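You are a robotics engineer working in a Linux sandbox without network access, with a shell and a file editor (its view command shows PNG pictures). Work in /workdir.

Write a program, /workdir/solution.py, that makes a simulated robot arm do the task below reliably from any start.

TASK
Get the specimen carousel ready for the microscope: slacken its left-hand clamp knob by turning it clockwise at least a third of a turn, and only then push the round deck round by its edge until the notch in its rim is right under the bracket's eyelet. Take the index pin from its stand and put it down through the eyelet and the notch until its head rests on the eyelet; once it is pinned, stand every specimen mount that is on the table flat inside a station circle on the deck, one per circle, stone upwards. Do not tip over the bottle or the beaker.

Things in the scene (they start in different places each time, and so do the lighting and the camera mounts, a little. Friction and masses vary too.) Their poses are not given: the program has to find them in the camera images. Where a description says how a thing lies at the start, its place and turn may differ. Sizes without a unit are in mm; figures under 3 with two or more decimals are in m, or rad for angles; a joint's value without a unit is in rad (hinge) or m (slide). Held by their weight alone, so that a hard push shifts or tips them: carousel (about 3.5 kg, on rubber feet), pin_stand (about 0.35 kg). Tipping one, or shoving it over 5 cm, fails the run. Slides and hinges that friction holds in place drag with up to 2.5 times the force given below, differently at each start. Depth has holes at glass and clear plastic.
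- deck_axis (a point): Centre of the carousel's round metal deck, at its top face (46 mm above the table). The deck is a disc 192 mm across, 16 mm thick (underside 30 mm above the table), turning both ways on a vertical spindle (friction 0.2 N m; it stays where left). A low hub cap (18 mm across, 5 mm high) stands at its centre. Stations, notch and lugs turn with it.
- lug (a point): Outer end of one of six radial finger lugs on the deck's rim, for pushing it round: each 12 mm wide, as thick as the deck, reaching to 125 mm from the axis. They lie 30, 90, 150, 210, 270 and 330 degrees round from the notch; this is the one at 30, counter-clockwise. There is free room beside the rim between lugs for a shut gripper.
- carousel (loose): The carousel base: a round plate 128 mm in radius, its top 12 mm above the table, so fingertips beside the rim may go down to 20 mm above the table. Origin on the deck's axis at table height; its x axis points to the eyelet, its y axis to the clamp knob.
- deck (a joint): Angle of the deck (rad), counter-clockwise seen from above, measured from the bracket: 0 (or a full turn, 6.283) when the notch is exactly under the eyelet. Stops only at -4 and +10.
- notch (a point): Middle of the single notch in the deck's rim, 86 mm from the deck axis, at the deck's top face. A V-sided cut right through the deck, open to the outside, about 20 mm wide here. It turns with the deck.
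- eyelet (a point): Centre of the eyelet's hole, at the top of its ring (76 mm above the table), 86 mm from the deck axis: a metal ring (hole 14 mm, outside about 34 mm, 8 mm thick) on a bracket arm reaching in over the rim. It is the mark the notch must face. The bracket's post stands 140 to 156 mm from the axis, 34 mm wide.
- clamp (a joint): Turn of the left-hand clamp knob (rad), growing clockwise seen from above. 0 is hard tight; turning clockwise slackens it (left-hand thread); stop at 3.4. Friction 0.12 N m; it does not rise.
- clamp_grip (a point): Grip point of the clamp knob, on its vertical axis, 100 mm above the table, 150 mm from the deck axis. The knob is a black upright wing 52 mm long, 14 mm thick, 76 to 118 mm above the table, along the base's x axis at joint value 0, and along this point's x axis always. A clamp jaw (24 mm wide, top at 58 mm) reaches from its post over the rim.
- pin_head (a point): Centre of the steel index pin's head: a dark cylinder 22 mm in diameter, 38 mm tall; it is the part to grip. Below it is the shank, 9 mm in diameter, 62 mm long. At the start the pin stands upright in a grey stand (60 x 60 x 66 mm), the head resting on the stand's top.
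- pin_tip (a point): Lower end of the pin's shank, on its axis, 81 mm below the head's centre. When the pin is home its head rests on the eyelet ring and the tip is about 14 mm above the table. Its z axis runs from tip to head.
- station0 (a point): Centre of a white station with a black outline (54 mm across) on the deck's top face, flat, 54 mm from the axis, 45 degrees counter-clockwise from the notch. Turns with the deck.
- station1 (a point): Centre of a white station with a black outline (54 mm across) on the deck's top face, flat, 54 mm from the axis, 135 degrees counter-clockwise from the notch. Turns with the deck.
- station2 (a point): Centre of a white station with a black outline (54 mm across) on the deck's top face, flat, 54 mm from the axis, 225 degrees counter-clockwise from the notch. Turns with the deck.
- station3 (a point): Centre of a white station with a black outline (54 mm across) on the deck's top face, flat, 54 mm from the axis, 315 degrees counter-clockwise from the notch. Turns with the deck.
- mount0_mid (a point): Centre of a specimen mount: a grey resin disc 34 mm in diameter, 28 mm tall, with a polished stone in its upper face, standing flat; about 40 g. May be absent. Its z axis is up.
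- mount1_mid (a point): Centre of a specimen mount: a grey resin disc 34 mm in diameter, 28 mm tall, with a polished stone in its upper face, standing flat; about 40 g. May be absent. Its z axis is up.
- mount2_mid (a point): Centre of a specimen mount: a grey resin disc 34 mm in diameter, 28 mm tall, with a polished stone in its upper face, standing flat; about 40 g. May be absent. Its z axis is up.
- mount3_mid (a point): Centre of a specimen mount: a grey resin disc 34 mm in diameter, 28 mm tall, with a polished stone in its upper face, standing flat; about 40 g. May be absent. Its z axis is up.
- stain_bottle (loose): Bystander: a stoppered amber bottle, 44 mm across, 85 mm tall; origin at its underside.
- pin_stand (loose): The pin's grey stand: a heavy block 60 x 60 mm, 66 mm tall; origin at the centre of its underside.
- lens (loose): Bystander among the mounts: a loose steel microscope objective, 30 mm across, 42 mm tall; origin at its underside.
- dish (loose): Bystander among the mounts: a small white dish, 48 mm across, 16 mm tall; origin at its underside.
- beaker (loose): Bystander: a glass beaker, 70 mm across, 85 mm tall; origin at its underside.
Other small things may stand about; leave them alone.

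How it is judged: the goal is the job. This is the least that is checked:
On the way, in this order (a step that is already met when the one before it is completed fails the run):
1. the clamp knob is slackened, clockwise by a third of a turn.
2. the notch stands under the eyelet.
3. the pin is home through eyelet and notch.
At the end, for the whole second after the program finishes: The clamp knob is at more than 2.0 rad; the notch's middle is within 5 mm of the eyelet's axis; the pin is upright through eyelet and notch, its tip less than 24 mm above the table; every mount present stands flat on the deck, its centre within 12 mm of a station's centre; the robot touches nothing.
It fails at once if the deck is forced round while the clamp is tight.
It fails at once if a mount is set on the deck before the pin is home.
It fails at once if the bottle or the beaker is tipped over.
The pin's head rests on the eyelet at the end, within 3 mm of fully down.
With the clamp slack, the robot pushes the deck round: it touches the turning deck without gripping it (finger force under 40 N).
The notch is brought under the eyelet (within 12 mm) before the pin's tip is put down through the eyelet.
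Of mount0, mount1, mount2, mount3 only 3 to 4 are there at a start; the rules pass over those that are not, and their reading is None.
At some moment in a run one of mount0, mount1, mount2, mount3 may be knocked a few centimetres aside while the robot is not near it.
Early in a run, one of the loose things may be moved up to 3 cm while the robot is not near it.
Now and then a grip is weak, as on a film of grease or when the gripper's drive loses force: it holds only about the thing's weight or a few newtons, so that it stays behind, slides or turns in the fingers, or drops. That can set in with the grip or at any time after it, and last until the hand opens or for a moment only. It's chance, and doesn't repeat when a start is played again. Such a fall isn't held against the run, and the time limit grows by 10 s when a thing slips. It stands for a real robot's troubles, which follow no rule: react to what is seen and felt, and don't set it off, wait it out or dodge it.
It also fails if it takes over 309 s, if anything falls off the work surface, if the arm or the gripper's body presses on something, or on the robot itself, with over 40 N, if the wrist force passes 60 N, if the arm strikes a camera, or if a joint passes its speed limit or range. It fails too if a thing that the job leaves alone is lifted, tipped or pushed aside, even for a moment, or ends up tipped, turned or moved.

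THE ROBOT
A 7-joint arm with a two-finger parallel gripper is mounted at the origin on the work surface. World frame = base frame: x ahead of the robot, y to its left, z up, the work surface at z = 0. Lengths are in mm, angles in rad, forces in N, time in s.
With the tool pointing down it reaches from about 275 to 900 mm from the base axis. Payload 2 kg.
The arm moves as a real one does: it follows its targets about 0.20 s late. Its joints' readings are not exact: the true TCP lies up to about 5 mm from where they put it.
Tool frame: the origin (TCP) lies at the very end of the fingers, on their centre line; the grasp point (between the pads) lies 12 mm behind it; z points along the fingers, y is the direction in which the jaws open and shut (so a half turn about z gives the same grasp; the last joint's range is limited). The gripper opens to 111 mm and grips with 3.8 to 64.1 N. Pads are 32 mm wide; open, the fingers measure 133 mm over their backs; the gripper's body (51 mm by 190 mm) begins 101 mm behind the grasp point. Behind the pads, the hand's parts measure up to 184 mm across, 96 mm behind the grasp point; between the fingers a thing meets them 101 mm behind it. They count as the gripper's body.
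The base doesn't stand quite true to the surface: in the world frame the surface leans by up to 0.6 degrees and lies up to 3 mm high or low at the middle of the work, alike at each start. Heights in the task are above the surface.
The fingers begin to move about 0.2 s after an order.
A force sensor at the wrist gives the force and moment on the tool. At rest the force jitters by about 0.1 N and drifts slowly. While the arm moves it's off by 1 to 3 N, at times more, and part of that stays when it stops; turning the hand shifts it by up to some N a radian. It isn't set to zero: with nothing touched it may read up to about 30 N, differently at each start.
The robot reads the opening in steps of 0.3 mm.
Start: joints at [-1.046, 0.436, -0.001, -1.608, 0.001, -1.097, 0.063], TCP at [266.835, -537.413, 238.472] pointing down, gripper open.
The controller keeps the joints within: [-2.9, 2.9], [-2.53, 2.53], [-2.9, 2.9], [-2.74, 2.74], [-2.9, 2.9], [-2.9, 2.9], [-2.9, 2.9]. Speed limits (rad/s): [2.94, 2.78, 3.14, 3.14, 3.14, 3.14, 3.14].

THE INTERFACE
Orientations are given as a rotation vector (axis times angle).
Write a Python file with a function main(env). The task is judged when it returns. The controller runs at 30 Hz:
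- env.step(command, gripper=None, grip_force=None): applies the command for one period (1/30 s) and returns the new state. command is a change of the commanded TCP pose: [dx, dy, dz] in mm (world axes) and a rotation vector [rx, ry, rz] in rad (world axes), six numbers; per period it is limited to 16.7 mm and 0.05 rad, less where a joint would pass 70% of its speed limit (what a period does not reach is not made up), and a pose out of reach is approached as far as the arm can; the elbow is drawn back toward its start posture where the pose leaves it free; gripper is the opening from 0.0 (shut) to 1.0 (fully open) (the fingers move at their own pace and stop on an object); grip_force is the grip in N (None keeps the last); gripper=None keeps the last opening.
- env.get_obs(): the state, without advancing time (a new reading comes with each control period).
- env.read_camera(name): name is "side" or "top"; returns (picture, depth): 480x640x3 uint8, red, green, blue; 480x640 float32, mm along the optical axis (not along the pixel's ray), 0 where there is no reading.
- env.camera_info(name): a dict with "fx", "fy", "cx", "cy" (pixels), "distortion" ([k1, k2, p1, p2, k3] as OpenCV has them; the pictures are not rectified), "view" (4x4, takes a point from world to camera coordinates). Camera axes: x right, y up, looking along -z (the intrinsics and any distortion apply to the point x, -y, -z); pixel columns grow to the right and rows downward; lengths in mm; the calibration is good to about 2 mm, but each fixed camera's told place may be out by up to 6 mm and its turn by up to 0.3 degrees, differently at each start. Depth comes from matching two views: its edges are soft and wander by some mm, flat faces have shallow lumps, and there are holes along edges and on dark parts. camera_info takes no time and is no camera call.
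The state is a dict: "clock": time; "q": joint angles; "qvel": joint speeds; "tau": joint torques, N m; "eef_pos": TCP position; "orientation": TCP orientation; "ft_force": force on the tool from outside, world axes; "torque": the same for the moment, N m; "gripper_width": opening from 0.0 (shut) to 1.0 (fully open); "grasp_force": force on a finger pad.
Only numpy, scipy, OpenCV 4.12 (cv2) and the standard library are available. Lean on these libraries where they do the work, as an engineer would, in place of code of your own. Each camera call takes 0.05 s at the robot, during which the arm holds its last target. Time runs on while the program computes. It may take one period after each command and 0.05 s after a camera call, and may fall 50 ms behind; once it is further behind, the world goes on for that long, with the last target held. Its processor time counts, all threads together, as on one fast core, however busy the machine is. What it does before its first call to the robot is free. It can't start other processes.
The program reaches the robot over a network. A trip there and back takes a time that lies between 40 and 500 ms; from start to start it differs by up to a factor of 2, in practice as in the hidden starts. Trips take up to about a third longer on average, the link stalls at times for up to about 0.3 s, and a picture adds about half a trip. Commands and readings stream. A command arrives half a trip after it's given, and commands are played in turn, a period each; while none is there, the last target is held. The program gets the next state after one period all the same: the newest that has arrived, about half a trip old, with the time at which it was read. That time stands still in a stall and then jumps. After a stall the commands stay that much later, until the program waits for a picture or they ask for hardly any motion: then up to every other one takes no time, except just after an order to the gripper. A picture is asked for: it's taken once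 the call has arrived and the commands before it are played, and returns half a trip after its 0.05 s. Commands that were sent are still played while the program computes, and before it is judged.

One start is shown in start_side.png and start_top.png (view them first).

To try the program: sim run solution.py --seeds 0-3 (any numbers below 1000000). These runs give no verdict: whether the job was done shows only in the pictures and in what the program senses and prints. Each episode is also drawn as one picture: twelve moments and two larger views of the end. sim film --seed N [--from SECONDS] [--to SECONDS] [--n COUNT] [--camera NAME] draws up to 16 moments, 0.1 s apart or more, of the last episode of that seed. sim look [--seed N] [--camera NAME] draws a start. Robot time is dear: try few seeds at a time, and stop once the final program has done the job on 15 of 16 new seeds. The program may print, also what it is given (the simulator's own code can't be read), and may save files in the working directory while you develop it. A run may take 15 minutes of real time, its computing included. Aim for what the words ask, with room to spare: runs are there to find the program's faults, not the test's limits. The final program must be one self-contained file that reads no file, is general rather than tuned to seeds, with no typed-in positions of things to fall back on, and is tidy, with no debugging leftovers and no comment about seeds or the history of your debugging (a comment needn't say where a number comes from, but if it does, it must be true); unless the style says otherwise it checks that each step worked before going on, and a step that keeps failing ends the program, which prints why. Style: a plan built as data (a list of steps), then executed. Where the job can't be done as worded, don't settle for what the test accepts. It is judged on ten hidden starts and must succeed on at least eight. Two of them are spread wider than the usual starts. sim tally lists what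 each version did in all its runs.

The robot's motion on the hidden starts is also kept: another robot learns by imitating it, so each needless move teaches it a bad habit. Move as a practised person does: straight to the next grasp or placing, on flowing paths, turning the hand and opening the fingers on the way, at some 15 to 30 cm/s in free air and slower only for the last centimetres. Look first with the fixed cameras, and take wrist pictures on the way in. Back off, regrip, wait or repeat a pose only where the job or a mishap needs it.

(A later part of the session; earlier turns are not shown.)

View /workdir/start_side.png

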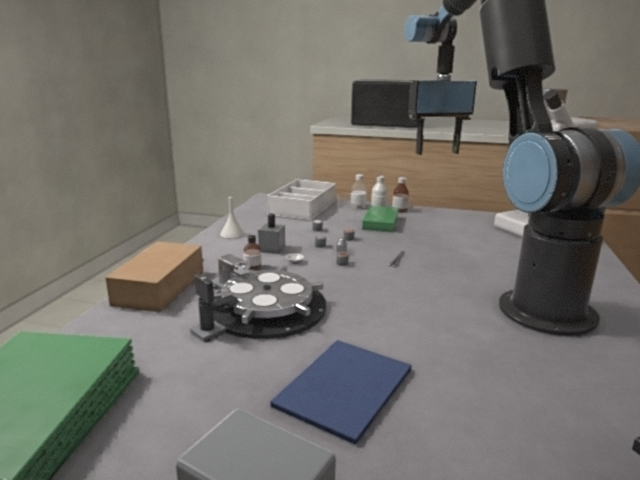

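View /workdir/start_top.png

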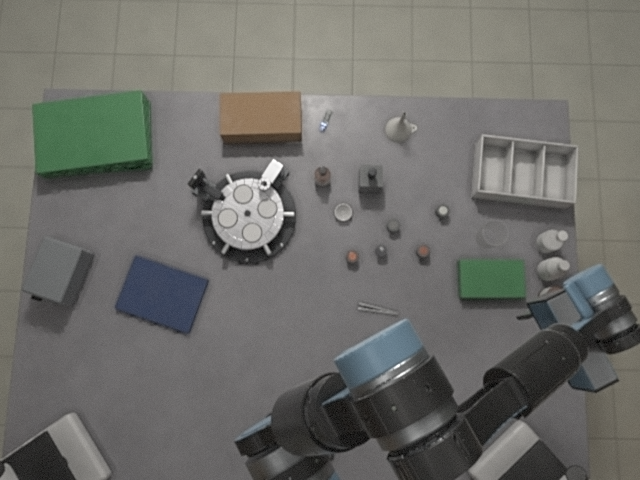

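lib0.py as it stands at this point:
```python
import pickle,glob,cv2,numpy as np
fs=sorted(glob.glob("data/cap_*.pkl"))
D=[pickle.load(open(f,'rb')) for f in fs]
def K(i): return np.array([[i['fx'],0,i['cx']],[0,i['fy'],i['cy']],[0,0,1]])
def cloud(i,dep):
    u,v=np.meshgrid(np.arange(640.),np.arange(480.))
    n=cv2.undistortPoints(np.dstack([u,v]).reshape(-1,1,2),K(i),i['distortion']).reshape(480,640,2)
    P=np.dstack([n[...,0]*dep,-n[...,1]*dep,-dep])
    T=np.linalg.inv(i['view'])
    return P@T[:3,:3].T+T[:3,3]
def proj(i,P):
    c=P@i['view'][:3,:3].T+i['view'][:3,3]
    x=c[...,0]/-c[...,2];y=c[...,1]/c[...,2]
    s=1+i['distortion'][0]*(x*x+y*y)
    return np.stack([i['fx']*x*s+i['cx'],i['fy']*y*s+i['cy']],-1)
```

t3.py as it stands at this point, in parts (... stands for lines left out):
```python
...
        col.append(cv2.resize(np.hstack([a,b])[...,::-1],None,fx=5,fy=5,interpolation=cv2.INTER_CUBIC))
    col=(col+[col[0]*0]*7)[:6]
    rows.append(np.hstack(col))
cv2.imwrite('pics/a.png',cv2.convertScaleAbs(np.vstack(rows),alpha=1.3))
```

```bash
cd /workdir; cat > solution.py <<'E'
"""Prepare the specimen carousel: slacken the clamp, index the deck, pin it, load the mounts.

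All planning is done in the table frame: z = 0 on the work surface, x and y as the top camera
sees them.  Turning the clamp knob draws the compliant arm onto the knob's axis, which ties that
frame to the arm's own readings.  A hand pose is [x, y, z, yaw, tilt], the tilt being about the
axis along which the jaws move.  Lengths are in mm, angles in rad, forces in N.
"""
from collections import namedtuple

import cv2
import numpy as np
from scipy import ndimage
from scipy.spatial import cKDTree
from scipy.spatial.transform import Rotation

# The things
DECK_R, DECK_Z = 96.0, 46.0
STATION_R, STATION_ANGLES = 54.0, np.radians([45, 135, 225, 315])
LUG_HALF, LUG_ANGLES = 6.0, np.radians(np.arange(30, 360, 60))
EYELET_R, EYELET_Z = 86.0, 76.0
KNOB_R, KNOB_TOP, WING_HALF, WING_THICK = 150.0, 118.0, 26.0, 14.0
HEAD_D, HEAD_H, SHANK_D, SHANK_L, STAND_H = 22.0, 38.0, 9.0, 62.0, 66.0
MOUNT_D, MOUNT_H = 34.0, 28.0
GLASS_H = 90.0

# The robot
RATE = 30.0
JAW_SPAN, PAD_HALF, FINGER_THICK = 111.0, 16.0, 11.0
BODY_HALF, BODY_ABOVE_TCP = (26.0, 95.0), 108.0
WRIST_RANGE = 2.75

# How the job is done
FAST, ACCEL, MM_PER_RAD = 280.0, 800.0, 205.0
HEADROOM = 18.0
KNOB_TURN = 2.45
KNOB_GRIP_Z, PUSH_Z, MOUNT_GRIP_Z = 90.0, 29.0, 10.0
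PIN_GRIP = 12.0                        # fingertips above the underside of the pin's head
FREE_ARC = np.radians([115, 338])      # where shut fingers pass between clamp and bracket
NOTCH_TOLERANCE = 2.0 / EYELET_R

UP = np.array([0.0, 0.0, 1.0])


class StepFailed(Exception):
    """A step did not work; it may be tried again."""


# ---------------------------------------------------------------- geometry

def wrap(angle, period=2 * np.pi):
    return (angle + period / 2) % period - period / 2


def polar(radius, angle, z=0.0):
    radius, angle, z = np.broadcast_arrays(radius, angle, z)
    return np.stack([radius * np.cos(angle), radius * np.sin(angle), z * 1.0], -1)


def rot_z(angle):
    c, s = np.cos(angle), np.sin(angle)
    return np.array([[c, -s, 0], [s, c, 0], [0, 0, 1.0]])


def at(point, z):
    return np.array([point[0], point[1], z], float)


def pose(point, yaw, tilt=0.0):
    return np.r_[point[:3], yaw, tilt]


def apart(a, b):
    """Horizontal distance."""
    return np.linalg.norm(np.asarray(a)[..., :2] - np.asarray(b)[..., :2], axis=-1)


def bearing(point):
    return np.arctan2(point[..., 1], point[..., 0])


# An outline is (points, tangents); seen by the camera, its bright side is left of the tangents.

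def circle(centre, radius, n):
    out = polar(1.0, np.arange(n) * 2 * np.pi / n)
    return centre + radius * out, np.cross(UP, out)


def line(a, b, n):
    a, b = np.asarray(a, float), np.asarray(b, float)
    share = (np.arange(n)[:, None] + 0.5) / n
    return a + (b - a) * share, np.tile((b - a) / np.linalg.norm(b - a), (n, 1))


def dark(outline):
    return outline[0], -outline[1]


def join(*outlines):
    return np.vstack([o[0] for o in outlines]), np.vstack([o[1] for o in outlines])


def flanks(bottom, top, half_width, eye, n):
    """The two sides of an upright bright bar as seen from the eye."""
    left = np.cross(top - bottom, bottom - eye)
    left *= half_width / np.linalg.norm(left)
    return join(line(top + left, bottom + left, n), line(bottom - left, top - left, n))


def stations(centre, notch):
    return centre + polar(STATION_R, notch + STATION_ANGLES, DECK_Z)


# ---------------------------------------------------------------- cameras

class Camera:
    def __init__(self, info):
        self.focal = np.array([info["fx"], info["fy"]])
        self.middle = np.array([info["cx"], info["cy"]])
        self.distortion = np.asarray(info["distortion"], float)
        self.matrix = np.array([[info["fx"], 0, info["cx"]], [0, info["fy"], info["cy"]], [0, 0, 1]])
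        placement = np.linalg.inv(info["view"])
        self.axes, self.eye = placement[:3, :3] * [1, -1, -1], placement[:3, 3].copy()
        pixels = np.dstack(np.meshgrid(np.arange(640.0), np.arange(480.0))).reshape(-1, 1, 2)
        flat = cv2.undistortPoints(pixels, self.matrix, self.distortion).reshape(480, 640, 2)
        self.rays = np.dstack([flat, np.ones((480, 640))]).astype(np.float32)

    def project(self, points):
        """Pixel of each point.  Only radial distortion matters for these lenses."""
        local = (points - self.eye) @ self.axes
        flat = local[..., :2] / local[..., 2:]
        r2 = (flat * flat).sum(-1, keepdims=True)
        k1, k2, _, _, k3 = self.distortion
        return flat * (1 + r2 * (k1 + r2 * (k2 + r2 * k3))) * self.focal + self.middle

    def on_plane(self, rows, cols, z):
        rays = self.rays[rows, cols] @ self.axes.T
        return self.eye + rays * ((z - self.eye[2]) / rays[..., 2])[..., None]

    def cloud(self, depth):
        return (self.rays * depth[..., None]) @ self.axes.T.astype(np.float32) + self.eye.astype(np.float32)

    def level(self, depth):
        """Move the camera so that the table lies at z = 0; returns the table's slopes and height."""
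        points = self.cloud(depth)[::4, ::4][depth[::4, ::4] > 0].astype(float)
        points = points[(abs(points[:, 2]) < 30) & (apart(points, (0, 0)) < 950) & (points[:, 0] > 150)]
        design, z = np.c_[points[:, :2], np.ones(len(points))], points[:, 2]
        plane = np.array([0, 0, np.median(z)])
        for band in (14, 10, 8, 7, 7, 7):
            weight = np.clip(1 - ((design @ plane - z) / band) ** 2, 0, 1)
            plane = np.linalg.lstsq(design * weight[:, None], z * weight, rcond=None)[0]
        turn = Rotation.from_rotvec([-plane[1], plane[0], 0]).as_matrix()
        self.axes, self.eye = turn @ self.axes, turn @ (self.eye - plane[2] * UP)
        return plane


class View:
    """One picture with its depth."""

    def __init__(self, camera, rgb, depth):
        self.camera, self.rgb, self.depth = camera, rgb, depth
        self.tone = np.log(cv2.GaussianBlur(rgb.astype(np.float32), (0, 0), 0.6) + 20)
        self.grey = cv2.transform(self.tone, np.full((1, 3), 1 / 3))
        self.xyz = camera.cloud(depth)
        self.height = np.where(depth > 0, self.xyz[..., 2], np.nan).astype(np.float32)

    @staticmethod
    def sample(image, pixels, order=1):
        return ndimage.map_coordinates(image, [pixels[..., 1], pixels[..., 0]], order=order, mode="nearest")

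    def grey_at(self, points):
        return self.sample(self.grey, self.camera.project(points))

    def height_at(self, points):
        return self.sample(self.height, self.camera.project(points), 0)

    def hidden(self, points):
        depth = self.sample(self.depth, self.camera.project(points), 0)
        return (depth > 0) & (depth < (points - self.camera.eye) @ self.camera.axes[:, 2] - 35)

    def fit(self, model, guess, spread, reaches=(3, 2, 1.5), signed=True, image=None):
        """Pull the outline model(parameters) onto the picture's edges, searching `reaches` pixels.

        Returns the parameters and the share of the outline that lies on an edge.
        """
        image = self.grey if image is None else image
        project = self.camera.project
        guess, spread = np.array(guess, float), np.array(spread, float)
        params = guess.copy()
        for reach in reaches:
            points, tangents = model(params)
            pixels = project(points)
            along = project(points + tangents) - pixels
            normals = np.c_[along[:, 1], -along[:, 0]] / np.linalg.norm(along, axis=1)[:, None]
            steps = np.arange(-reach - 0.5, reach + 0.51, 0.25)
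            profile = self.sample(image, pixels[:, None] + normals[:, None] * steps[:, None])
            slope, steps = profile[:, 4:] - profile[:, :-4], steps[2:-2]
            slope = ndimage.gaussian_filter1d(slope if signed else abs(slope), 1.5, axis=1, mode="nearest")
            peak = slope.argmax(1)
            inner = np.clip(peak, 1, len(steps) - 2)
            a, b, c = (slope[np.arange(len(peak)), inner + k] for k in (-1, 0, 1))
            miss = steps[inner] + 0.25 * np.clip(0.5 * (a - c) / np.minimum(a - 2 * b + c, -1e-9), -1, 1)
            trust = np.clip(b / 0.06, 0, 1) ** 2 * (peak == inner) * ~self.hidden(points)
            jacobian = np.stack([100 * ((project(model(params + nudge)[0]) - pixels) * normals).sum(1)
                                 for nudge in np.diag(spread / 100)], 1)
            change = np.zeros(len(params))
            for share in (1, 0.5, 0.3, 0.25):
                weight = 4 * trust / (1 + ((miss - jacobian @ change) / max(share * reach, 0.35)) ** 2) ** 2
                change = np.linalg.solve(jacobian.T @ (jacobian * weight[:, None]) + np.eye(len(params)),
                                         jacobian.T @ (weight * miss) + (guess - params) / spread)
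            params = params + change * spread
        return params, np.mean((trust > 0.3) & (abs(miss - jacobian @ change) < 0.6))


# ---------------------------------------------------------------- finding things

class Carousel:
    """Deck axis, and the bearings from it of the eyelet (heading) and of the notch."""

    def __init__(self, centre, heading, notch):
        self.centre, self.heading, self.notch = centre, heading, notch

    @property
    def eyelet(self):
        return self.centre + polar(EYELET_R, self.heading, EYELET_Z)

    @property
    def knob(self):
        return self.centre + polar(KNOB_R, self.heading + np.pi / 2)

    @property
    def stations(self):
        return stations(self.centre, self.notch)

    @property
    def notch_error(self):
        return wrap(self.notch - self.heading)


def fit_deck(view, centre, notch, reaches=(4, 2, 1.5)):
    """Deck axis and turn from the four station circles."""
    def model(p):
        return join(*[circle(s, p[3], 28) for s in stations(at(p, 0), p[2])])
    params, quality = view.fit(model, [centre[0], centre[1], notch, 24], [10, 10, 0.1, 2], reaches)
    return at(params, 0), params[2], quality


def fit_heading(view, centre, heading):
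    """Bearing of the eyelet from the sides of the bracket's arm and from its hole."""
    def placed(outline, angle):
        return outline[0] @ rot_z(angle).T + centre, outline[1] @ rot_z(angle).T

    def arm(p):
        return placed(join(line((105, -p[1], EYELET_Z), (152, -p[1], EYELET_Z), 16),
                           line((152, p[1], EYELET_Z), (105, p[1], EYELET_Z), 16)), p[0])

    def hole(p):
        return placed(dark(circle(np.array([EYELET_R, 0, EYELET_Z - 2]), p[1], 20)), p[0])

    heading = view.fit(arm, [heading, 17], [0.05, 1], signed=False)[0][0]
    (by_hole, _), quality = view.fit(hole, [heading, 5.5], [0.02, 1], (2, 1.5))
    return heading + 0.4 * (by_hole - heading) * (quality > 0.7)


def find_carousel(view):
    camera = view.camera
    scale = camera.focal[0] / (camera.eye[2] - DECK_Z)
    span = np.arange(-int(125 * scale), int(125 * scale) + 1) / scale
    radius = np.hypot(*np.meshgrid(span, span))
    disc, moat = radius < DECK_R - 6, (radius > DECK_R + 8) & (radius < 125)
    raised = ((view.height > 30) & (view.height < 88)).astype(np.float32)
    match = cv2.filter2D(raised, -1, (disc / disc.sum() - moat / moat.sum()).astype(np.float32))
    angles = np.radians(np.arange(360.0))

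    def swept(read, centre, points, turns=angles):
        points = np.asarray(points, float)
        return read(centre + polar(apart(points, (0, 0)), turns[:, None] + bearing(points), points[:, 2]))

    def rings(r):
        return join(*[circle(s, r, 20) for s in stations(np.zeros(3), 0)])[0]

    for _ in range(4):
        row, col = np.unravel_index(match.argmax(), match.shape)
        cv2.circle(match, (int(col), int(row)), int(DECK_R * scale), 0, -1)
        centre = camera.on_plane(row, col, DECK_Z)
        centre = at(view.fit(lambda p: circle(at(p, DECK_Z), DECK_R, 90), centre[:2], [10, 10], (4, 2.5))[0], 0)
        contrast = swept(view.grey_at, centre, rings(21)) - swept(view.grey_at, centre, rings(26.5))
        centre, turn, quality = fit_deck(view, centre, angles[np.clip(contrast, -0.15, 0.15).mean(1).argmax()],
                                         (2, 1.5, 1.5))
        if quality > 0.45:
            break
    else:
        raise StepFailed("the carousel is not in sight")

    def mean_height(points, low, high, turns=angles):
        heights = np.clip(swept(view.height_at, centre, points, turns), low, high)
        return np.nan_to_num(heights, nan=(low + high) / 2).mean(1)

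    bracket = [(x, y, EYELET_Z) for x in range(80, 151, 10) for y in (-12, 0, 12)]
    wing = [(x, KNOB_R + y, KNOB_TOP) for x in (-15, -5, 5, 15) for y in (-3, 3)]
    score = mean_height(bracket, DECK_Z, EYELET_Z) + 0.5 * mean_height(wing, DECK_Z, 110)
    heading = fit_heading(view, centre, wrap(angles[ndimage.gaussian_filter1d(score, 3, mode="wrap").argmax()]))

    # The stations leave four places for the notch and the lugs two.  Of those it is the lower
    # and darker one, or the one under the clamp jaw or the bracket if the other shows no cut.
    turns = turn + np.arange(4) * np.pi / 2
    lugs = polar(np.array([[106.0], [112], [118]]), LUG_ANGLES, DECK_Z).reshape(-1, 3)
    turns = turns[mean_height(lugs, 12, DECK_Z, turns).argmax()] + np.array([0, np.pi])
    cut = [(x, y, DECK_Z) for x in (84, 88, 92) for y in (-5, 0, 5)]
    rim = [(x, y, DECK_Z) for x in (80, 84, 88) for y in (-24, -20, 20, 24)]
    darkness = np.median(swept(view.grey_at, centre, rim, turns), 1) - swept(view.grey_at, centre, cut, turns).mean(1)
    evidence = (DECK_Z - mean_height(cut, 12, DECK_Z, turns)) / 25 + np.clip(darkness, 0, 1)
    covered = (abs(wrap(turns - heading - np.pi / 2)) < 0.35) | (abs(wrap(turns - heading)) < 0.35)
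    return Carousel(centre, heading, turns[np.where(covered, 0.9, evidence).argmax()])


def wing_half_width(carousel, eye, wing):
    """Half the width of the knob's wing as seen from the eye."""
    across = bearing(carousel.knob - eye) + np.pi / 2
    return WING_HALF * abs(np.cos(wing - across)) + WING_THICK / 2 * abs(np.sin(wing - across))


def heading_by_knob(side, carousel):
    """The carousel's heading from the dark silhouette of its knob, and the fit's quality."""
    def model(p):
        axis = carousel.centre + polar(KNOB_R, p[0] + np.pi / 2)
        return dark(flanks(at(axis, 86), at(axis, 108), p[1], side.camera.eye, 12))
    half = wing_half_width(carousel, side.camera.eye, carousel.heading - 0.1)
    params, quality = side.fit(model, [carousel.heading, half], [0.05, 4], (4, 2, 1.5))
    return params[0], quality


def ring_heights(view, centre, radii, n=24):
    """Heights on circles about a point, one row per circle."""
    return view.height_at(centre + polar(np.asarray(radii, float)[:, None], np.arange(n) * 2 * np.pi / n))


def peaks(view, low, high, radius):
    """Places within reach where the mean height over a disc has a local maximum in a range."""
    size = 2 * int(radius * view.camera.focal[0] / view.camera.eye[2]) + 1
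    known = (view.depth > 0).astype(np.float32)
    mean = cv2.blur(np.nan_to_num(view.height), (size, size)) / np.maximum(cv2.blur(known, (size, size)), 0.3)
    rows, cols = np.nonzero((mean == cv2.dilate(mean, np.ones((9, 9)))) & (mean > low) & (mean < high))
    places = view.camera.on_plane(rows, cols, mean[rows, cols])
    return places[(apart(places, (0, 0)) < 900) & (apart(places, (0, 0)) > 260) & (places[:, 0] > 0)]


def fit_pin_head(view, place, base_z):
    """Axis of the upright pin's dark head in the top view."""
    def model(p):
        points, tangents = dark(circle(at(p, base_z), HEAD_D / 2, 28))
        points[(points - at(p, base_z))[:, :2] @ (p - view.camera.eye[:2]) > 0, 2] += HEAD_H
        return points, tangents
    params, quality = view.fit(model, place[:2], [4, 4], (2.5, 1.5, 1.5))
    return at(params, base_z), quality


def find_standing_pin(view, carousel):
    """Underside of the pin's head in its stand: a knob on a small, flat-topped block."""
    best, best_misfit = None, 12.0
    for place in peaks(view, STAND_H + 14, STAND_H + HEAD_H + 12, 7):
        shoulder = np.nan_to_num(ring_heights(view, at(place, STAND_H), (21, 24)))
        around = np.nan_to_num(ring_heights(view, at(place, 0), (62,)))
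        misfit = np.median(abs(shoulder - STAND_H)) + max(np.median(around) - 10, 0)
        if misfit < best_misfit and apart(place, carousel.centre) > 165:
            best, best_misfit = place, misfit
    return None if best is None else fit_pin_head(view, best, STAND_H)[0]


Stub = namedtuple("Stub", "place height lens_likeness")


def measure_stub(view, place, floor):
    """A round thing of about a mount's size near a place, or None."""
    radii, out = np.arange(6.0, 31), polar(1.0, np.arange(24) * np.pi / 12)
    place = at(place, floor + MOUNT_H)
    for _ in range(2):
        around = ring_heights(view, at(place, floor), (28, 32, 36))
        around = around[abs(around - floor) < 11]
        crown = np.nan_to_num(ring_heights(view, place, (2, 5), 12), nan=floor + MOUNT_H).mean()
        if len(around) < 24:
            return None
        ground = np.median(around)
        below = ring_heights(view, place, radii) < (ground + crown) / 2
        edge = radii[below.argmax(0)]
        good = below.any(0) & (edge > 8) & (edge < 26)
        if good.sum() < 16:
            return None
        shift = np.linalg.lstsq(np.c_[out[good, :2], np.ones(good.sum())], edge[good], rcond=None)[0]
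        place[:2] += shift[:2]
    if not (19 < crown - ground < 47 and 11 < shift[2] < 21.5):
        return None
    # A stone's face is coloured or even in tone; the lens is taller, steel grey and glints.
    face = view.camera.project(place + polar(np.array([[2.0], [5], [8], [10]]), np.arange(12) * np.pi / 6))
    redness = np.median(view.sample(view.tone[..., 0], face) - view.sample(view.tone[..., 2], face))
    unevenness = view.sample(view.grey, face).std() * (redness < 0.22)
    likeness = (crown - ground - 32) / 4 + min(unevenness, 0.2) / 0.04 - 2 - 3 * (redness >= 0.22)
    params, quality = view.fit(lambda p: circle(at(p, place[2]), p[2], 28), [place[0], place[1], 14],
                               [2.5, 2.5, 1.5], (2, 1.5), image=view.tone[..., 0])
    return Stub(at(params if quality > 0.6 else place, floor), crown - ground, likeness)


def find_stubs(view, carousel):
    """The mounts and the lens that stand on the table."""
    stubs = []
    for place in peaks(view, 15, 46, 9):
        if apart(place, carousel.centre) > 140:
            stub = measure_stub(view, place, 0.0)
            if stub and all(apart(stub.place, other.place) > 22 for other in stubs):
                stubs.append(stub)
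    return stubs


def find_obstacles(view):
    """Points (x, y, top height) of whatever stands on the table, glass and low white things too."""
    smooth = cv2.medianBlur(np.nan_to_num(view.height), 5)
    small = cv2.resize(view.rgb[..., 1], None, fx=0.25, fy=0.25, interpolation=cv2.INTER_AREA)
    pale = view.rgb[..., 1] > 1.3 * cv2.resize(cv2.medianBlur(small, 15), (640, 480))
    solid = ((smooth > 9) | pale) & (view.depth > 0)
    points = view.xyz[solid].astype(float)
    points[:, 2] = np.maximum(points[:, 2], 16)
    glass = np.nonzero(cv2.morphologyEx((view.depth == 0).astype(np.uint8), cv2.MORPH_OPEN, np.ones((4, 4))))
    panes = view.camera.on_plane(*glass, GLASS_H / 2) + UP * GLASS_H / 2
    points = np.vstack([points, panes])
    return points[(apart(points, (0, 0)) < 1000) & (points[:, 0] > 150)]


# ---------------------------------------------------------------- the arm

def timed(path, limits):
    """Poses one period apart along a dense path, under speed limits and a bounded acceleration."""
    steps = np.diff(path, axis=0)
    length = np.maximum(np.linalg.norm(steps[:, :3], axis=1), MM_PER_RAD * np.linalg.norm(steps[:, 3:], axis=1))
    keep = np.r_[True, length > 1e-6]
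    if keep.sum() < 3:
        return path[-1:]
    path, speed, length = path[keep], np.broadcast_to(limits, keep.shape)[keep].astype(float), length[keep[1:]]
    speed[[0, -1]] = 0
    for i in range(1, len(speed)):
        speed[i] = min(speed[i], np.sqrt(speed[i - 1] ** 2 + 2 * ACCEL * length[i - 1]))
    for i in range(len(speed) - 2, -1, -1):
        speed[i] = min(speed[i], np.sqrt(speed[i + 1] ** 2 + 2 * ACCEL * length[i]))
    clock = np.r_[0, np.cumsum(2 * length / (speed[1:] + speed[:-1]))]
    ticks = np.linspace(0, clock[-1], int(np.ceil(clock[-1] * RATE)) + 1)[1:]
    return np.stack([np.interp(ticks, clock, column) for column in path.T], 1)


def straight(a, b):
    return np.linspace(a, b, 8 + int(np.linalg.norm(b[:3] - a[:3]) + 100 * abs(b[3:] - a[3:]).sum()))


class Arm:
    def __init__(self, env):
        self.env = env
        self.state = env.get_obs()
        self.lean, self.offset = Rotation.identity(), np.zeros(3)
        self.sent_place = np.array(self.state["eef_pos"], float)
        self.sent_turn = Rotation.from_rotvec(self.state["orientation"])
        self.pose = np.zeros(5)
        self.pose = self.measured
        self.pose[3] = self.state["q"][0] - self.state["q"][6] + wrap(self.pose[3] - self.state["q"][0] + self.state["q"][6])
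        self.order = {}

    def set_frame(self, lean, offset):
        """The table frame's place in the arm's own coordinates."""
        self.lean, self.offset = lean, offset
        self.pose[:3] = lean.inv().apply(self.sent_place - offset)

    @property
    def measured(self):
        axes = (self.lean.inv() * Rotation.from_rotvec(self.state["orientation"])).as_matrix()
        yaw = self.pose[3] + wrap(np.arctan2(axes[0, 1], -axes[1, 1]) - self.pose[3])
        return pose(self.lean.inv().apply(self.state["eef_pos"] - self.offset), yaw, self.pose[4])

    @property
    def width(self):
        return self.state["gripper_width"] * JAW_SPAN

    @property
    def force(self):
        return np.array(self.state["ft_force"], float)

    def jaws(self, width, force=None):
        """Order an opening; it goes out with the next command."""
        self.order = {"gripper": width / JAW_SPAN, "grip_force": force}

    def send(self, target):
        place = self.lean.apply(target[:3]) + self.offset
        turn = self.lean * Rotation.from_euler("ZYX", [target[3], target[4], np.pi])
        command = np.r_[place - self.sent_place, (turn * self.sent_turn.inv()).as_rotvec()]
        self.state = self.env.step(command, **self.order)
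        self.sent_place, self.sent_turn, self.pose, self.order = place, turn, np.array(target, float), {}

    def wait(self, until, timeout):
        for _ in range(int(timeout * RATE)):
            self.send(self.pose)
            if until():
                return True
        return False

    def settle(self, within=1.5, timeout=1.0):
        return self.wait(lambda: np.linalg.norm((self.measured - self.pose)[:3]) < within, timeout)

    def follow(self, path, limits=FAST, watch=None):
        """Run along a path.  Stops and returns False as soon as watch() is true."""
        for target in timed(path, limits):
            self.send(target)
            if watch and watch():
                return False
        return True

    def grip(self, force):
        """Shut the jaws until they stop; returns the opening."""
        self.jaws(0, force)
        widths = []

        def stopped():
            widths.append(self.width)
            moved = widths[0] - widths[-1] > 1 or self.state["grasp_force"] > 1
            return moved and len(widths) > 3 and widths[-3] - widths[-1] < 0.4
        self.wait(stopped, 2.5)
        return self.width

    def wrist_fits(self, poses):
        """Whether the last joint stays in range; it takes up the yaw that the first does not."""
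        poses = np.atleast_2d(poses)
        return np.all(abs(bearing(poses) - poses[:, 3]) < WRIST_RANGE)


class Touch:
    """Watches for a push from below once the fingertips are under a given height."""

    def __init__(self, arm, below, threshold=6.0):
        self.arm, self.below, self.threshold = arm, below, threshold
        self.free = [arm.force]

    @property
    def push(self):
        return self.arm.force - np.median(self.free[-8:], axis=0)

    def __call__(self):
        if self.arm.measured[2] > self.below:
            self.free.append(self.arm.force)
            return False
        return self.push[2] > self.threshold


# ---------------------------------------------------------------- the job

class Job:
    def __init__(self, env):
        self.env = env
        self.cameras = {name: Camera(env.camera_info(name)) for name in ("top", "side")}
        self.arm = Arm(env)
        self.table = None          # the top view, with what the arm hides filled in from earlier ones
        self.obstacles = None
        self.carousel = None
        self.wing = None           # bearing of the knob's wing
        self.turned = 0.0          # how far the knob has been turned
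        self.pinned = False
        self.lens = None
        self.filled = []           # stations that hold a mount

    # ---- looking

    def picture(self, name):
        view = View(self.cameras[name], *self.env.read_camera(name))
        self.arm.state = self.env.get_obs()
        if name == "top":
            self.remember(view)
        return view

    def remember(self, view):
        robot = (view.height > 165).astype(np.uint8)
        ends = view.camera.project(self.arm.pose[:3] + np.outer([0, 170], UP)).round().astype(int)
        cv2.line(robot, tuple(ends[0].tolist()), tuple(ends[1].tolist()), 1, 36)
        robot = cv2.dilate(robot, np.ones((13, 13))) > 0
        if self.table is None:
            rgb, depth = view.rgb, -view.camera.eye[2] / (view.camera.rays @ view.camera.axes[2])
        else:
            rgb, depth = self.table.rgb, self.table.depth
        self.table = View(view.camera, np.where(robot[..., None], rgb, view.rgb),
                          np.where(robot, depth, view.depth).astype(np.float32))
        self.obstacles = find_obstacles(self.table)

    def forget(self, place):
        """Clear a mount that has been taken away from the remembered view."""
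        camera = self.table.camera
        patch = np.zeros((480, 640), np.uint8)
        cv2.circle(patch, tuple(camera.project(at(place, 20)).round().astype(int).tolist()), 10, 1, -1)
        bare = -camera.eye[2] / (camera.rays[patch > 0] @ camera.axes[2])
        self.table.depth[patch > 0], self.table.height[patch > 0] = bare, 0

    def survey(self):
        frames = {name: self.env.read_camera(name) for name in self.cameras}
        if self.table is None:
            self.plane = np.mean([self.cameras[name].level(frames[name][1]) for name in frames], axis=0)
        top, side = (View(self.cameras[name], *frames[name]) for name in ("top", "side"))
        self.remember(top)
        carousel = find_carousel(top)
        centre, _, quality = fit_deck(side, carousel.centre, carousel.notch, (9, 6, 4, 2, 1.5))
        if quality < 0.35:
            raise StepFailed("the two cameras do not agree on the carousel")
        side.camera.eye -= centre - carousel.centre
        heading, quality = heading_by_knob(side, carousel)
        if quality > 0.7:
            carousel.heading += 0.4 * np.clip(heading - carousel.heading, -0.02, 0.02)
        self.carousel, self.wing = carousel, carousel.heading - 0.12

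        # The cameras' heights are less sure than the base's, so most of what they say is dropped.
        lean = Rotation.from_rotvec([self.plane[1], -self.plane[0], 0])
        middle = at(carousel.centre, 1)
        offset = (centre - carousel.centre) / 2 + UP * (self.plane[2] - 0.75 * self.plane @ middle)
        self.arm.set_frame(lean, offset)

    def track_carousel(self, view):
        """Update the carousel from a top view; returns how far it has moved."""
        old = self.carousel
        centre, notch, quality = fit_deck(view, old.centre, old.notch, (2, 1.5))
        if quality > 0.45 and apart(centre, old.centre) < 1.5 and abs(notch - old.notch) < 0.01:
            self.carousel = Carousel(centre, old.heading, notch)
        else:
            found = find_carousel(view)
            turn = wrap(found.notch - old.notch, np.pi / 2)
            self.carousel = Carousel(found.centre, old.heading + turn, old.notch + turn)
            self.wing += turn
        return apart(self.carousel.knob, old.knob)

    def mounts(self):
        """The mounts on the table: all stubs but the one that is most like the lens."""
        stubs = find_stubs(self.table, self.carousel)
        if not stubs:
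            return []
        likeness = [s.lens_likeness + 4 * (self.lens is not None and apart(s.place, self.lens) < 12) for s in stubs]
        if max(likeness) > -1:
            self.lens = stubs.pop(int(np.argmax(likeness))).place
        return [s for s in stubs if s.lens_likeness < 2]

    # ---- moving

    def skyline(self):
        """Obstacle points, with the carousel's slender parts at their full height."""
        parts = [self.obstacles, circle(at(self.carousel.knob, KNOB_TOP), WING_HALF, 12)[0]]
        if self.pinned:
            parts.append(circle(self.carousel.eyelet + HEAD_H * UP, HEAD_D / 2, 8)[0])
        parts += [circle(self.carousel.stations[k] + MOUNT_H * UP, MOUNT_D / 2, 8)[0] for k in self.filled]
        return np.vstack(parts)

    def arc(self, goal, reach=50.0, hang=0.0, leave=0.0, arrive=0.0):
        """A path to a pose that starts upward, ends downward and passes over all within `reach`.

        `hang` is how far a load reaches below the fingertips; the path is plumb below the
        heights `leave` and `arrive`.
        """
        start, points = self.arm.pose, self.skyline()
        t = np.linspace(0, 1, 61)
        ease = t * t * (3 - 2 * t)
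        path = start + np.outer(ease, goal - start)
        near = cKDTree(points[:, :2]).query_ball_point(path[:, :2], reach)
        floor = np.array([points[i, 2].max(initial=0) for i in near]) + hang + HEADROOM
        ends = max(start[2], floor[:5].max(), leave), max(goal[2], floor[-5:].max(), arrive)
        path[:, 2] = ends[0] + ease * (ends[1] - ends[0])
        bow = 4 * t * (1 - t)
        rise = max(((floor - path[:, 2])[5:-5] / bow[5:-5]).max(), min(0.1 * apart(start, goal), 25))
        path[:, 2] += np.minimum(rise * bow, max(floor.max() + 10 - min(ends), 25))
        return np.vstack([straight(start, path[0]), path, straight(path[-1], goal)])

    def fly(self, goal, slow_from, slow_speed, watch=None, **shape):
        """Go to a pose along an arc, slowly below the height `slow_from`."""
        path = self.arc(goal, **shape)
        landing = (apart(path, goal) < 0.5) & (path[:, 2] < slow_from) & (np.arange(len(path)) > path[:, 2].argmax())
        return self.arm.follow(path, np.where(landing, slow_speed, FAST), watch)

    def reach_down(self, goal, top, **shape):
        """Bring the fingers down beside something `top` high; back off if they land on anything."""
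        arm = self.arm
        touch = Touch(arm, top + 10, 8.0)

        def blocked():
            if apart(arm.pose, goal) > 1:
                touch.free.append(arm.force)
                return False
            return touch()
        arrived = self.fly(goal, top + 6, 60.0, blocked, **shape)
        arm.wait(lambda: blocked() or arm.measured[2] < goal[2] + 2, 1.0 * arrived)
        if not arrived or blocked():
            arm.send(pose(at(arm.pose, min(arm.measured[2], arm.pose[2] + 16)), *arm.pose[3:]))
            self.lift(top + 25)
            raise StepFailed("the fingers landed on something")

    def lift(self, z):
        self.arm.follow(straight(self.arm.pose, pose(at(self.arm.pose, max(z, self.arm.pose[2])), *self.arm.pose[3:])))

    def clearance(self, hand, opening, points):
        """Least gap between the hand at a pose and obstacle points."""
        local = (points - at(hand, 0)) @ rot_z(hand[3])

        def gap(chosen, half):
            return np.linalg.norm(np.maximum(abs(local[chosen, :2]) - half, 0), axis=1).min(initial=100)
        return min(gap(points[:, 2] > hand[2] - 6, (PAD_HALF, opening / 2 + FINGER_THICK)),
                   gap(points[:, 2] > hand[2] + BODY_ABOVE_TCP - 12, BODY_HALF))

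    def best_yaw(self, place, opening, own_radius, near, enough=16.0):
        """The yaw closest to `near` that leaves the open fingers room round a thing."""
        points = self.skyline()
        distance = apart(points, place)
        points = points[(distance > own_radius) & (distance < 130)]
        hands = [pose(place, near + turn) for turn in np.radians(np.arange(-180, 180, 7.5))]
        return max((hand for hand in hands if self.arm.wrist_fits(hand)),
                   key=lambda hand: min(self.clearance(hand, opening, points), enough) - 2 * abs(hand[3] - near))[3]

    def step_aside(self):
        """Swing over to the knob's side, from where the arm hides nothing, and look."""
        goal = pose(at(self.carousel.knob, 170), self.arm.pose[3])
        goal[3] += bearing(goal) - bearing(self.arm.pose)
        self.arm.follow(self.arc(goal))
        self.arm.settle(8)
        return self.picture("top")

    # ---- the clamp

    def slacken_clamp(self):
        arm = self.arm
        left = KNOB_TURN - self.turned
        knob = at(self.carousel.knob, KNOB_GRIP_Z)
        yaw = min(self.wing + np.pi * np.arange(-3, 4),
                  key=lambda y: max(abs(bearing(knob) - y), abs(bearing(knob) - y + left)))
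        if apart(arm.pose, knob) > 25 or abs(yaw - arm.pose[3]) > 1:
            arm.jaws(90)
            self.reach_down(pose(knob, yaw), KNOB_TOP, reach=60)
        else:
            arm.follow(straight(arm.pose, pose(knob, yaw)))
        wing = self.wing
        if self.track_carousel(self.picture("top")) > 3:
            arm.follow(straight(arm.pose, pose(at(self.carousel.knob, KNOB_GRIP_Z), yaw + self.wing - wing)), 80.0)
            arm.settle()
        if not WING_THICK - 3 < arm.grip(25.0) < WING_THICK + 12:
            arm.jaws(60)
            raise StepFailed("the knob is not between the fingers")

        # Give way to the knob while turning it, and note where it holds the hand.
        start, held = arm.measured[3], []
        end = arm.pose - [0, 0, 0, left, 0]
        for target in np.vstack([timed(straight(arm.pose, end), 0.9 * FAST), np.tile(end, (30, 1))]):
            hand = arm.measured
            target[:2] = arm.pose[:2] + 0.2 * (hand - arm.pose)[:2]
            arm.send(target)
            if arm.width < WING_THICK + 1:
                held.append(arm.measured)
            if hand[3] < end[3] + 0.03 or (held and arm.width > WING_THICK + 6):
                break
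        arm.settle()
        lag = np.arcsin(np.clip((arm.width - WING_THICK) / (2 * PAD_HALF), 0, 1))
        self.wing = arm.measured[3] + lag
        self.turned += start - self.wing
        arm.jaws(60)
        arm.send(arm.pose)
        self.track_carousel(self.picture("top"))
        self.held = getattr(self, "held", []) + held
        arm.wait(lambda: arm.width > 30, 1.0)
        if self.turned < KNOB_TURN - 0.12:
            raise StepFailed("the knob turned only %.2f rad" % self.turned)
        self.calibrate(np.array(self.held))

    def calibrate(self, held):
        """The jaws' middle plane passed through the knob's axis at every yaw: solve for the axis."""
        normals = polar(1.0, held[:, 3] + np.pi / 2)[:, :2]
        misses = ((held - pose(self.carousel.knob, 0))[:, :2] * normals).sum(1)
        shift = np.linalg.solve(normals.T @ normals + 0.01 * np.eye(2), normals.T @ misses)
        print("calib", shift.round(2), (normals @ shift - misses).std().round(2), self.turned)
        self.arm.set_frame(self.arm.lean, self.arm.offset + at(shift, 0))

    # ---- the deck

    def pusher(self, notch, lug, sense, grip):
        """Pose of the shut fingers square against the trailing side of a lug."""
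        half, radius, yaw = grip
        angle = notch + lug
        place = self.carousel.centre + polar(radius, angle, PUSH_Z) - sense * polar(LUG_HALF + half, angle + np.pi / 2)
        return pose(place, angle + yaw)

    def plan_push(self):
        """Choose the sense, the lug and the hand's turn for one stroke that brings the notch home."""
        carousel, arm = self.carousel, self.arm
        points = self.obstacles[(apart(self.obstacles, carousel.centre) > 136)
                                & (apart(self.obstacles, carousel.centre) < 200)]
        side = (bearing(points - carousel.centre) - carousel.heading) % (2 * np.pi)
        points = points[(side > FREE_ARC[0]) & (side < FREE_ARC[1])]
        options = []
        for sense in (1, -1):
            sweep = sense * (-sense * carousel.notch_error % (2 * np.pi))
            notches = carousel.notch + np.linspace(-sense * 0.08, sweep, 9)
            for lug in LUG_ANGLES:
                for quarter in range(-12, 13):
                    grip = ((PAD_HALF, 114.0) if quarter % 2 else (FINGER_THICK, 119.0)) + (quarter * np.pi / 2,)
                    if abs(carousel.notch + lug + grip[2]) > 4.5:
                        continue
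                    stroke = np.array([self.pusher(n, lug, sense, grip) for n in notches])
                    side = (bearing(stroke[:, :3] - carousel.centre) - carousel.heading) % (2 * np.pi)
                    if side.min() < FREE_ARC[0] or side.max() > FREE_ARC[1] or np.any(sense * np.diff(side) < 0):
                        continue
                    if not arm.wrist_fits(stroke):
                        continue
                    room = min(self.clearance(hand, 0, points) for hand in stroke)
                    cost = (max(apart(stroke[0], arm.pose), MM_PER_RAD * abs(stroke[0, 3] - arm.pose[3]))
                            + MM_PER_RAD * abs(sweep) + 0.5 * apart(stroke[-1], carousel.eyelet)
                            + 50 * max(12 - room, 0))
                    options.append((cost, sense, sweep, lug, grip))
        if not options:
            raise StepFailed("no stroke brings the notch to the eyelet")
        return min(options)[1:]

    def read_notch(self, expected):
        """Measure the deck's turn with whichever camera the arm leaves a clear view."""
        for name in ("top", "side"):
            view = self.picture(name)
            for guess in expected:
                centre, notch, quality = fit_deck(view, self.carousel.centre, guess)
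                print("notch", name, np.degrees(notch - self.carousel.heading), quality, centre - self.carousel.centre)
                if quality > 0.4 and apart(centre, self.carousel.centre) < 4:
                    self.carousel.notch = notch
                    return
        found = find_carousel(self.step_aside())
        self.carousel.centre, self.carousel.notch = found.centre, found.notch

    def index_deck(self):
        arm, carousel = self.arm, self.carousel
        sense, sweep, lug, grip = self.plan_push()
        print("push", sense, np.degrees(sweep), np.degrees(lug), grip)
        start, end = carousel.notch - sense * 0.07, carousel.notch + sweep
        stroke = np.array([self.pusher(n, lug, sense, grip) for n in np.linspace(start, end, 200)])
        arm.lift_first = True
        path = self.arc(stroke[0], reach=32, leave=KNOB_TOP + 14 if apart(arm.pose, carousel.knob) < 30 else 0)
        self.shut_when_clear(path, stroke[0])
        to_go = abs(np.linspace(start - end, 0, 200))
        arm.follow(stroke, np.where((to_go < 0.06) | (to_go > abs(sweep) - 0.02), 60.0, 0.85 * FAST))
        arm.settle(0.8)
        self.read_notch([end])
        short = -sense * carousel.notch_error
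        if NOTCH_TOLERANCE < short < 0.15 and apart(arm.pose, stroke[-1]) < 1:
            arm.follow(np.array([self.pusher(n, lug, sense, grip) for n in np.linspace(end, end + sense * short, 10)]), 40.0)
            arm.settle(0.8)
            self.read_notch([end])
        if abs(carousel.notch_error) > NOTCH_TOLERANCE:
            raise StepFailed("the notch is %.1f mm from the eyelet" % (carousel.notch_error * EYELET_R))
        self.unload = -sense * polar(4.0, end + lug + np.pi / 2)

    def shut_when_clear(self, path, goal):
        arm = self.arm
        touch = Touch(arm, DECK_Z + 10, 8.0)
        shut = []

        def watch():
            if not shut and arm.pose[2] > KNOB_TOP + 10:
                shut.append(True)
                arm.jaws(0, 10.0)
            return touch()
        landing = (apart(path, goal) < 0.5) & (path[:, 2] < DECK_Z + 6)
        if not arm.follow(path, np.where(landing, 80.0, FAST), watch):
            self.lift(DECK_Z + 25)
            raise StepFailed("the fingers landed on something")

    # ---- the pin

    def pin_deck(self):
        arm, carousel = self.arm, self.carousel
        head = find_standing_pin(self.table, carousel)
        if head is None:
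            raise StepFailed("the pin is not in its stand")
        # With the jaws along the side camera's line of sight, that camera sees what they leave open.
        facing = bearing(carousel.eyelet - self.cameras["side"].eye) + np.pi / 2
        grasp = head + PIN_GRIP * UP
        near = arm.pose[3] + bearing(grasp) - bearing(arm.pose)
        facing = min((y for y in facing + np.pi * np.arange(-2, 3) if arm.wrist_fits(pose(carousel.eyelet, y))),
                     key=lambda y: abs(y - arm.pose[3]))
        yaw = self.best_yaw(grasp, 60, 24, np.clip(facing, near - 0.8, near + 0.8), 10.0)
        arm.follow(straight(arm.pose, arm.pose + pose(self.unload + 6 * UP, 0)))
        self.lift(DECK_Z + 25)
        arm.jaws(60)
        self.reach_down(pose(grasp, yaw), STAND_H + HEAD_H, reach=45, arrive=STAND_H + HEAD_H + 14)
        before = arm.measured
        width = arm.grip(25.0)
        print("pin grip", width, (arm.measured - before)[:3] @ rot_z(yaw))
        if abs(width - HEAD_D) > 2:
            raise StepFailed("the pin's head is not between the fingers")
        hang = SHANK_L + PIN_GRIP
        hover = pose(carousel.eyelet + (hang + 22) * UP, facing)
        arm.follow(self.arc(hover, reach=25, hang=hang, leave=STAND_H + hang + 10))
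        arm.settle(0.8)
        self.picture("side")
        self.picture("top")
        home = pose(carousel.eyelet + (PIN_GRIP - 5) * UP, facing)
        touch = Touch(arm, EYELET_Z + hang + 10, 6.0)
        done = arm.follow(straight(arm.pose, home), 30.0, touch)
        arm.wait(touch, 0.6 * done)
        print("pin stop", done, arm.measured - home, touch.push)
        if arm.measured[2] > home[2] + 15:
            arm.send(pose(at(arm.pose, arm.measured[2] + 3), facing))
            arm.settle()
            raise SystemExit
        arm.send(pose(at(arm.pose, arm.measured[2]), facing))
        arm.jaws(46)
        arm.send(arm.pose)
        self.pinned = True
        self.picture("top")
        self.picture("side")

    # ---- the mounts

    def load_mount(self):
        arm, carousel = self.arm, self.carousel
        mounts = self.mounts()
        print("mounts", [(m.place[:2].round(), round(m.lens_likeness, 1)) for m in mounts], self.lens)
        if not mounts:
            return
        mount = min(mounts, key=lambda m: apart(m.place, carousel.centre))
        grasp = at(mount.place, MOUNT_GRIP_Z)
        yaw = self.best_yaw(grasp, 58, 25, arm.pose[3])
        arm.jaws(58)
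        self.reach_down(pose(grasp, yaw), MOUNT_H)
        before = arm.measured
        width = arm.grip(15.0)
        print("mount grip", width, (arm.measured - before)[:3] @ rot_z(yaw))
        if abs(width - MOUNT_D) > 1.5:
            raise StepFailed("no mount between the fingers")
        self.forget(mount.place)
        k = max((k for k in range(4) if k not in self.filled), key=lambda k: apart(carousel.stations[k], mount.place))
        seat = carousel.stations[k] + (MOUNT_GRIP_Z - 4) * UP
        self.obstacles = self.obstacles[apart(self.obstacles, mount.place) > 25]
        points = self.skyline()
        yaw = self.best_yaw(seat + 4 * UP, 48, 25, yaw, 8.0)
        touch = Touch(arm, seat[2] + 16, 4.0)
        done = self.fly(pose(seat, yaw), seat[2] + 14, 35.0, lambda: apart(arm.pose, seat) < 1 and touch(), reach=40, hang=MOUNT_GRIP_Z)
        arm.wait(touch, 0.5 * done)
        print("mount stop", done, (arm.measured[:3] - seat).round(1), touch.push.round(1), arm.width)
        arm.jaws(48)
        arm.send(pose(at(arm.pose, arm.measured[2]), yaw))
        self.filled.append(k)
        self.picture("top")
        arm.wait(lambda: arm.width > MOUNT_D + 6, 1.0)

    def finish(self):
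        view = self.step_aside()
        self.picture("side")
        for k in self.filled:
            stub = measure_stub(view, self.carousel.stations[k], DECK_Z)
            print("seat", k, stub and ((stub.place - self.carousel.stations[k]).round(1), stub.height))


Step = namedtuple("Step", "name action attempts")


def build_plan(job):
    return [
        Step("survey the table", job.survey, 3),
        Step("slacken the clamp", job.slacken_clamp, 4),
        Step("push the notch under the eyelet", job.index_deck, 4),
        Step("pin the deck", job.pin_deck, 1),
        *[Step("load mount %d" % (k + 1), job.load_mount, 1) for k in range(4)],
        Step("withdraw and inspect", job.finish, 1),
    ]


def main(env):
    job = Job(env)
    for step in build_plan(job):
        for attempt in range(step.attempts):
            try:
                step.action()
                print("%6.1f s  %s: done" % (job.arm.state["clock"], step.name))
                break
            except StepFailed as why:
                print("%6.1f s  %s: %s" % (job.arm.state["clock"], step.name, why))
        else:
            print("Stopped: could not %s." % step.name)
            return
E
cat > dev.py <<'E'
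import sys,pickle,time,traceback
sys.path.insert(0,'/workdir')
import numpy as np
import solution as S
class Rec:
    def __init__(s,env): s.e=env;s.log=[];s.pics=[];s.job=None
    def step(s,c,gripper=None,grip_force=None):
        o=s.e.step(c,gripper=gripper,grip_force=grip_force);s.log.append((np.array(c),gripper,grip_force,o));return o
    def get_obs(s): return s.e.get_obs()
    def camera_info(s,n): return s.e.camera_info(n)
    def read_camera(s,n):
        r=s.e.read_camera(n);j=s.job
        s.pics.append((n,len(s.log),s.e.get_obs(),r,j.arm.pose.copy(),j.carousel and dict(j.carousel.__dict__)));return r
def main(env):
    r=Rec(env)
    init=S.Job.__init__
    def hook(self,e): r.job=self;init(self,e)
    S.Job.__init__=hook
    np.set_printoptions(precision=2,suppress=True,linewidth=200)
    try: S.main(r)
    except BaseException: print(traceback.format_exc())
    tag='data/r_%d.pkl'%(time.time_ns()//1000000%10**9);print(tag)
    j=r.job
    pickle.dump(dict(log=r.log,pics=r.pics,info={n:env.camera_info(n) for n in('top','side')},cams={n:(c.axes,c.eye) for n,c in j.cameras.items()},frame=(j.arm.lean,j.arm.offset)),open(tag,'wb'))
E
cat > t4.py <<'E'
from lib0 import D
import numpy as np,time,solution as S,cv2
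np.set_printoptions(precision=1,suppress=True,linewidth=200)
class Env:
    def __init__(s,d): s.d=d
    def get_obs(s): return s.d['obs']
    def camera_info(s,n): return s.d[n+'_info']
    def read_camera(s,n): return s.d[n][0]
ims=[]
for d in D:
    j=S.Job(Env(d));t=time.process_time();j.survey();t1=time.process_time()
    c=j.carousel
    st=S.find_stubs(j.table,c);pin=S.find_standing_pin(j.table,c);t2=time.process_time()
    j.arm.pose=S.pose(S.at(c.knob,90),1.);pp=j.plan_push()
    print(c.centre,np.degrees([c.heading,c.notch_error]),j.arm.offset,'pin',pin,np.array([t1-t,t2-t1,time.process_time()-t2])*1000,pp)
    print('   ',[(s.place[:2].round().tolist(),round(float(s.height)),round(float(s.lens_likeness),1)) for s in st])
    im=j.table.rgb[...,::-1].copy()
    uv=j.table.camera.project(j.obstacles).round().astype(int).clip(0,[639,479]);im[uv[:,1],uv[:,0],0]=255
    ims.append(im[100:370,120:560])
ims.append(ims[0]*0)
cv2.imwrite("pics/a.png",np.vstack([np.hstack(ims[i:i+3]) for i in (0,3,6)]))
E
python3 t4.py
```

View /workdir/pics/a.png

```text
[556.3 259.4   0. ] [ 17.6 134.3] [ 2.9 -7.   5.5] pin [ 618.6 -236.6   66. ] [136.5  47.3  27.8] (-1, np.float64(-2.3436755049857076), np.float64(2.6179938779914944), (16.0, 114.0, -4.71238898038469))
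    [([609.0, -345.0], 27, -6.2), ([500.0, -236.0], 27, -6.3), ([426.0, -287.0], 28, -2.8), ([402.0, -195.0], 30, 0.1), ([366.0, -368.0], 36, 3.6)]
[506.8 225.3   0. ] [ -24.6 -103. ] [-2.7 -3.   5.5] pin [ 696.4 -100.    66. ] [149.1  44.5  34. ] (1, np.float64(1.7984174783172904), np.float64(4.71238898038469), (16.0, 114.0, -7.853981633974483))
    [([636.0, -282.0], 28, -1.4), ([535.0, -125.0], 31, -0.9), ([517.0, -401.0], 36, 2.8), ([459.0, -124.0], 32, -5.0), ([400.0, -265.0], 29, -5.8)]
[591.2 177.9   0. ] [ 7.8 80.2] [1.3 1.9 8. ] pin [ 564.1 -316.8   66. ] [146.7  47.   35.9] (-1, np.float64(-1.4003075377873948), np.float64(3.6651914291880923), (16.0, 114.0, -4.71238898038469))
    [([658.0, -515.0], 47, 5.6), ([565.0, -149.0], 22, -7.4), ([521.0, -388.0], 27, -6.2), ([502.0, -72.0], 25, -1.6), ([471.0, -304.0], 28, -1.2), ([460.0, -369.0], 34, 3.1)]
[524.7 143.7   0. ] [-5.  70.4] [ 1.  -1.2  5.1] pin [ 685.8 -111.    66. ] [145.7  44.8  35.6] (-1, np.float64(-1.2287900835164312), np.float64(3.6651914291880923), (16.0, 114.0, -4.71238898038469))
    [([637.0, -8.0], 26, -1.3), ([544.0, -171.0], 25, -6.8), ([495.0, -52.0], 25, -6.7), ([473.0, -128.0], 31, -1.3), ([427.0, -204.0], 38, 4.4)]
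[558.3 188.8   0. ] [ -26.4 -155.6] [ 0.9 -0.3  3.1] pin [ 661.  -186.2   66. ] [151.2  44.2  33.8] (1, np.float64(2.714873136336319), np.float64(5.759586531581287), (11.0, 119.0, -9.42477796076938))
    [([639.0, -43.0], 26, 0.6), ([608.0, -313.0], 27, -2.3), ([533.0, 9.0], 35, 2.7), ([473.0, -281.0], 28, -6.0), ([462.0, -215.0], 28, -6.1)]
[553.  120.7   0. ] [ -34.7 -153.6] [3.1 0.1 6.1] pin [ 623.1 -130.3   66. ] [148.5  45.1  32.9] (1, np.float64(2.681470256017242), np.float64(5.759586531581287), (11.0, 119.0, -9.42477796076938))
    [([687.0, -558.0], 38, 1.4), ([548.0, -201.0], 26, -6.5), ([470.0, -100.0], 37, 3.4), ([465.0, -199.0], 26, -0.0), ([467.0, -284.0], 28, -6.1)]
[521.9 168.8   0. ] [ -7.5 131.1] [ 2.1 -1.1  3.6] pin [ 608.8 -141.    66. ] [149.3  45.7  33.5] (-1, np.float64(-2.288391899803086), np.float64(2.6179938779914944), (16.0, 114.0, -10.995574287564276))
    [([527.0, -28.0], 39, 4.6), ([452.0, -21.0], 29, -5.7), ([427.0, -244.0], 31, -5.2), ([421.0, -409.0], 27, -1.3), ([394.0, -179.0], 26, -2.2)]
[533. 175.   0.] [ 17.4 -60.2] [0.4 3.2 4.5] pin [ 699.5 -153.4   66. ] [153.1  44.6  40.2] (1, np.float64(1.0511537080996902), np.float64(3.6651914291880923), (16.0, 114.0, -7.853981633974483))
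    [([602.0, -3.0], 27, 0.6), ([535.0, -44.0], 33, -1.1), ([509.0, -201.0], 36, 2.7), ([472.0, -247.0], 28, -6.0), ([445.0, -147.0], 28, -6.0)]
```

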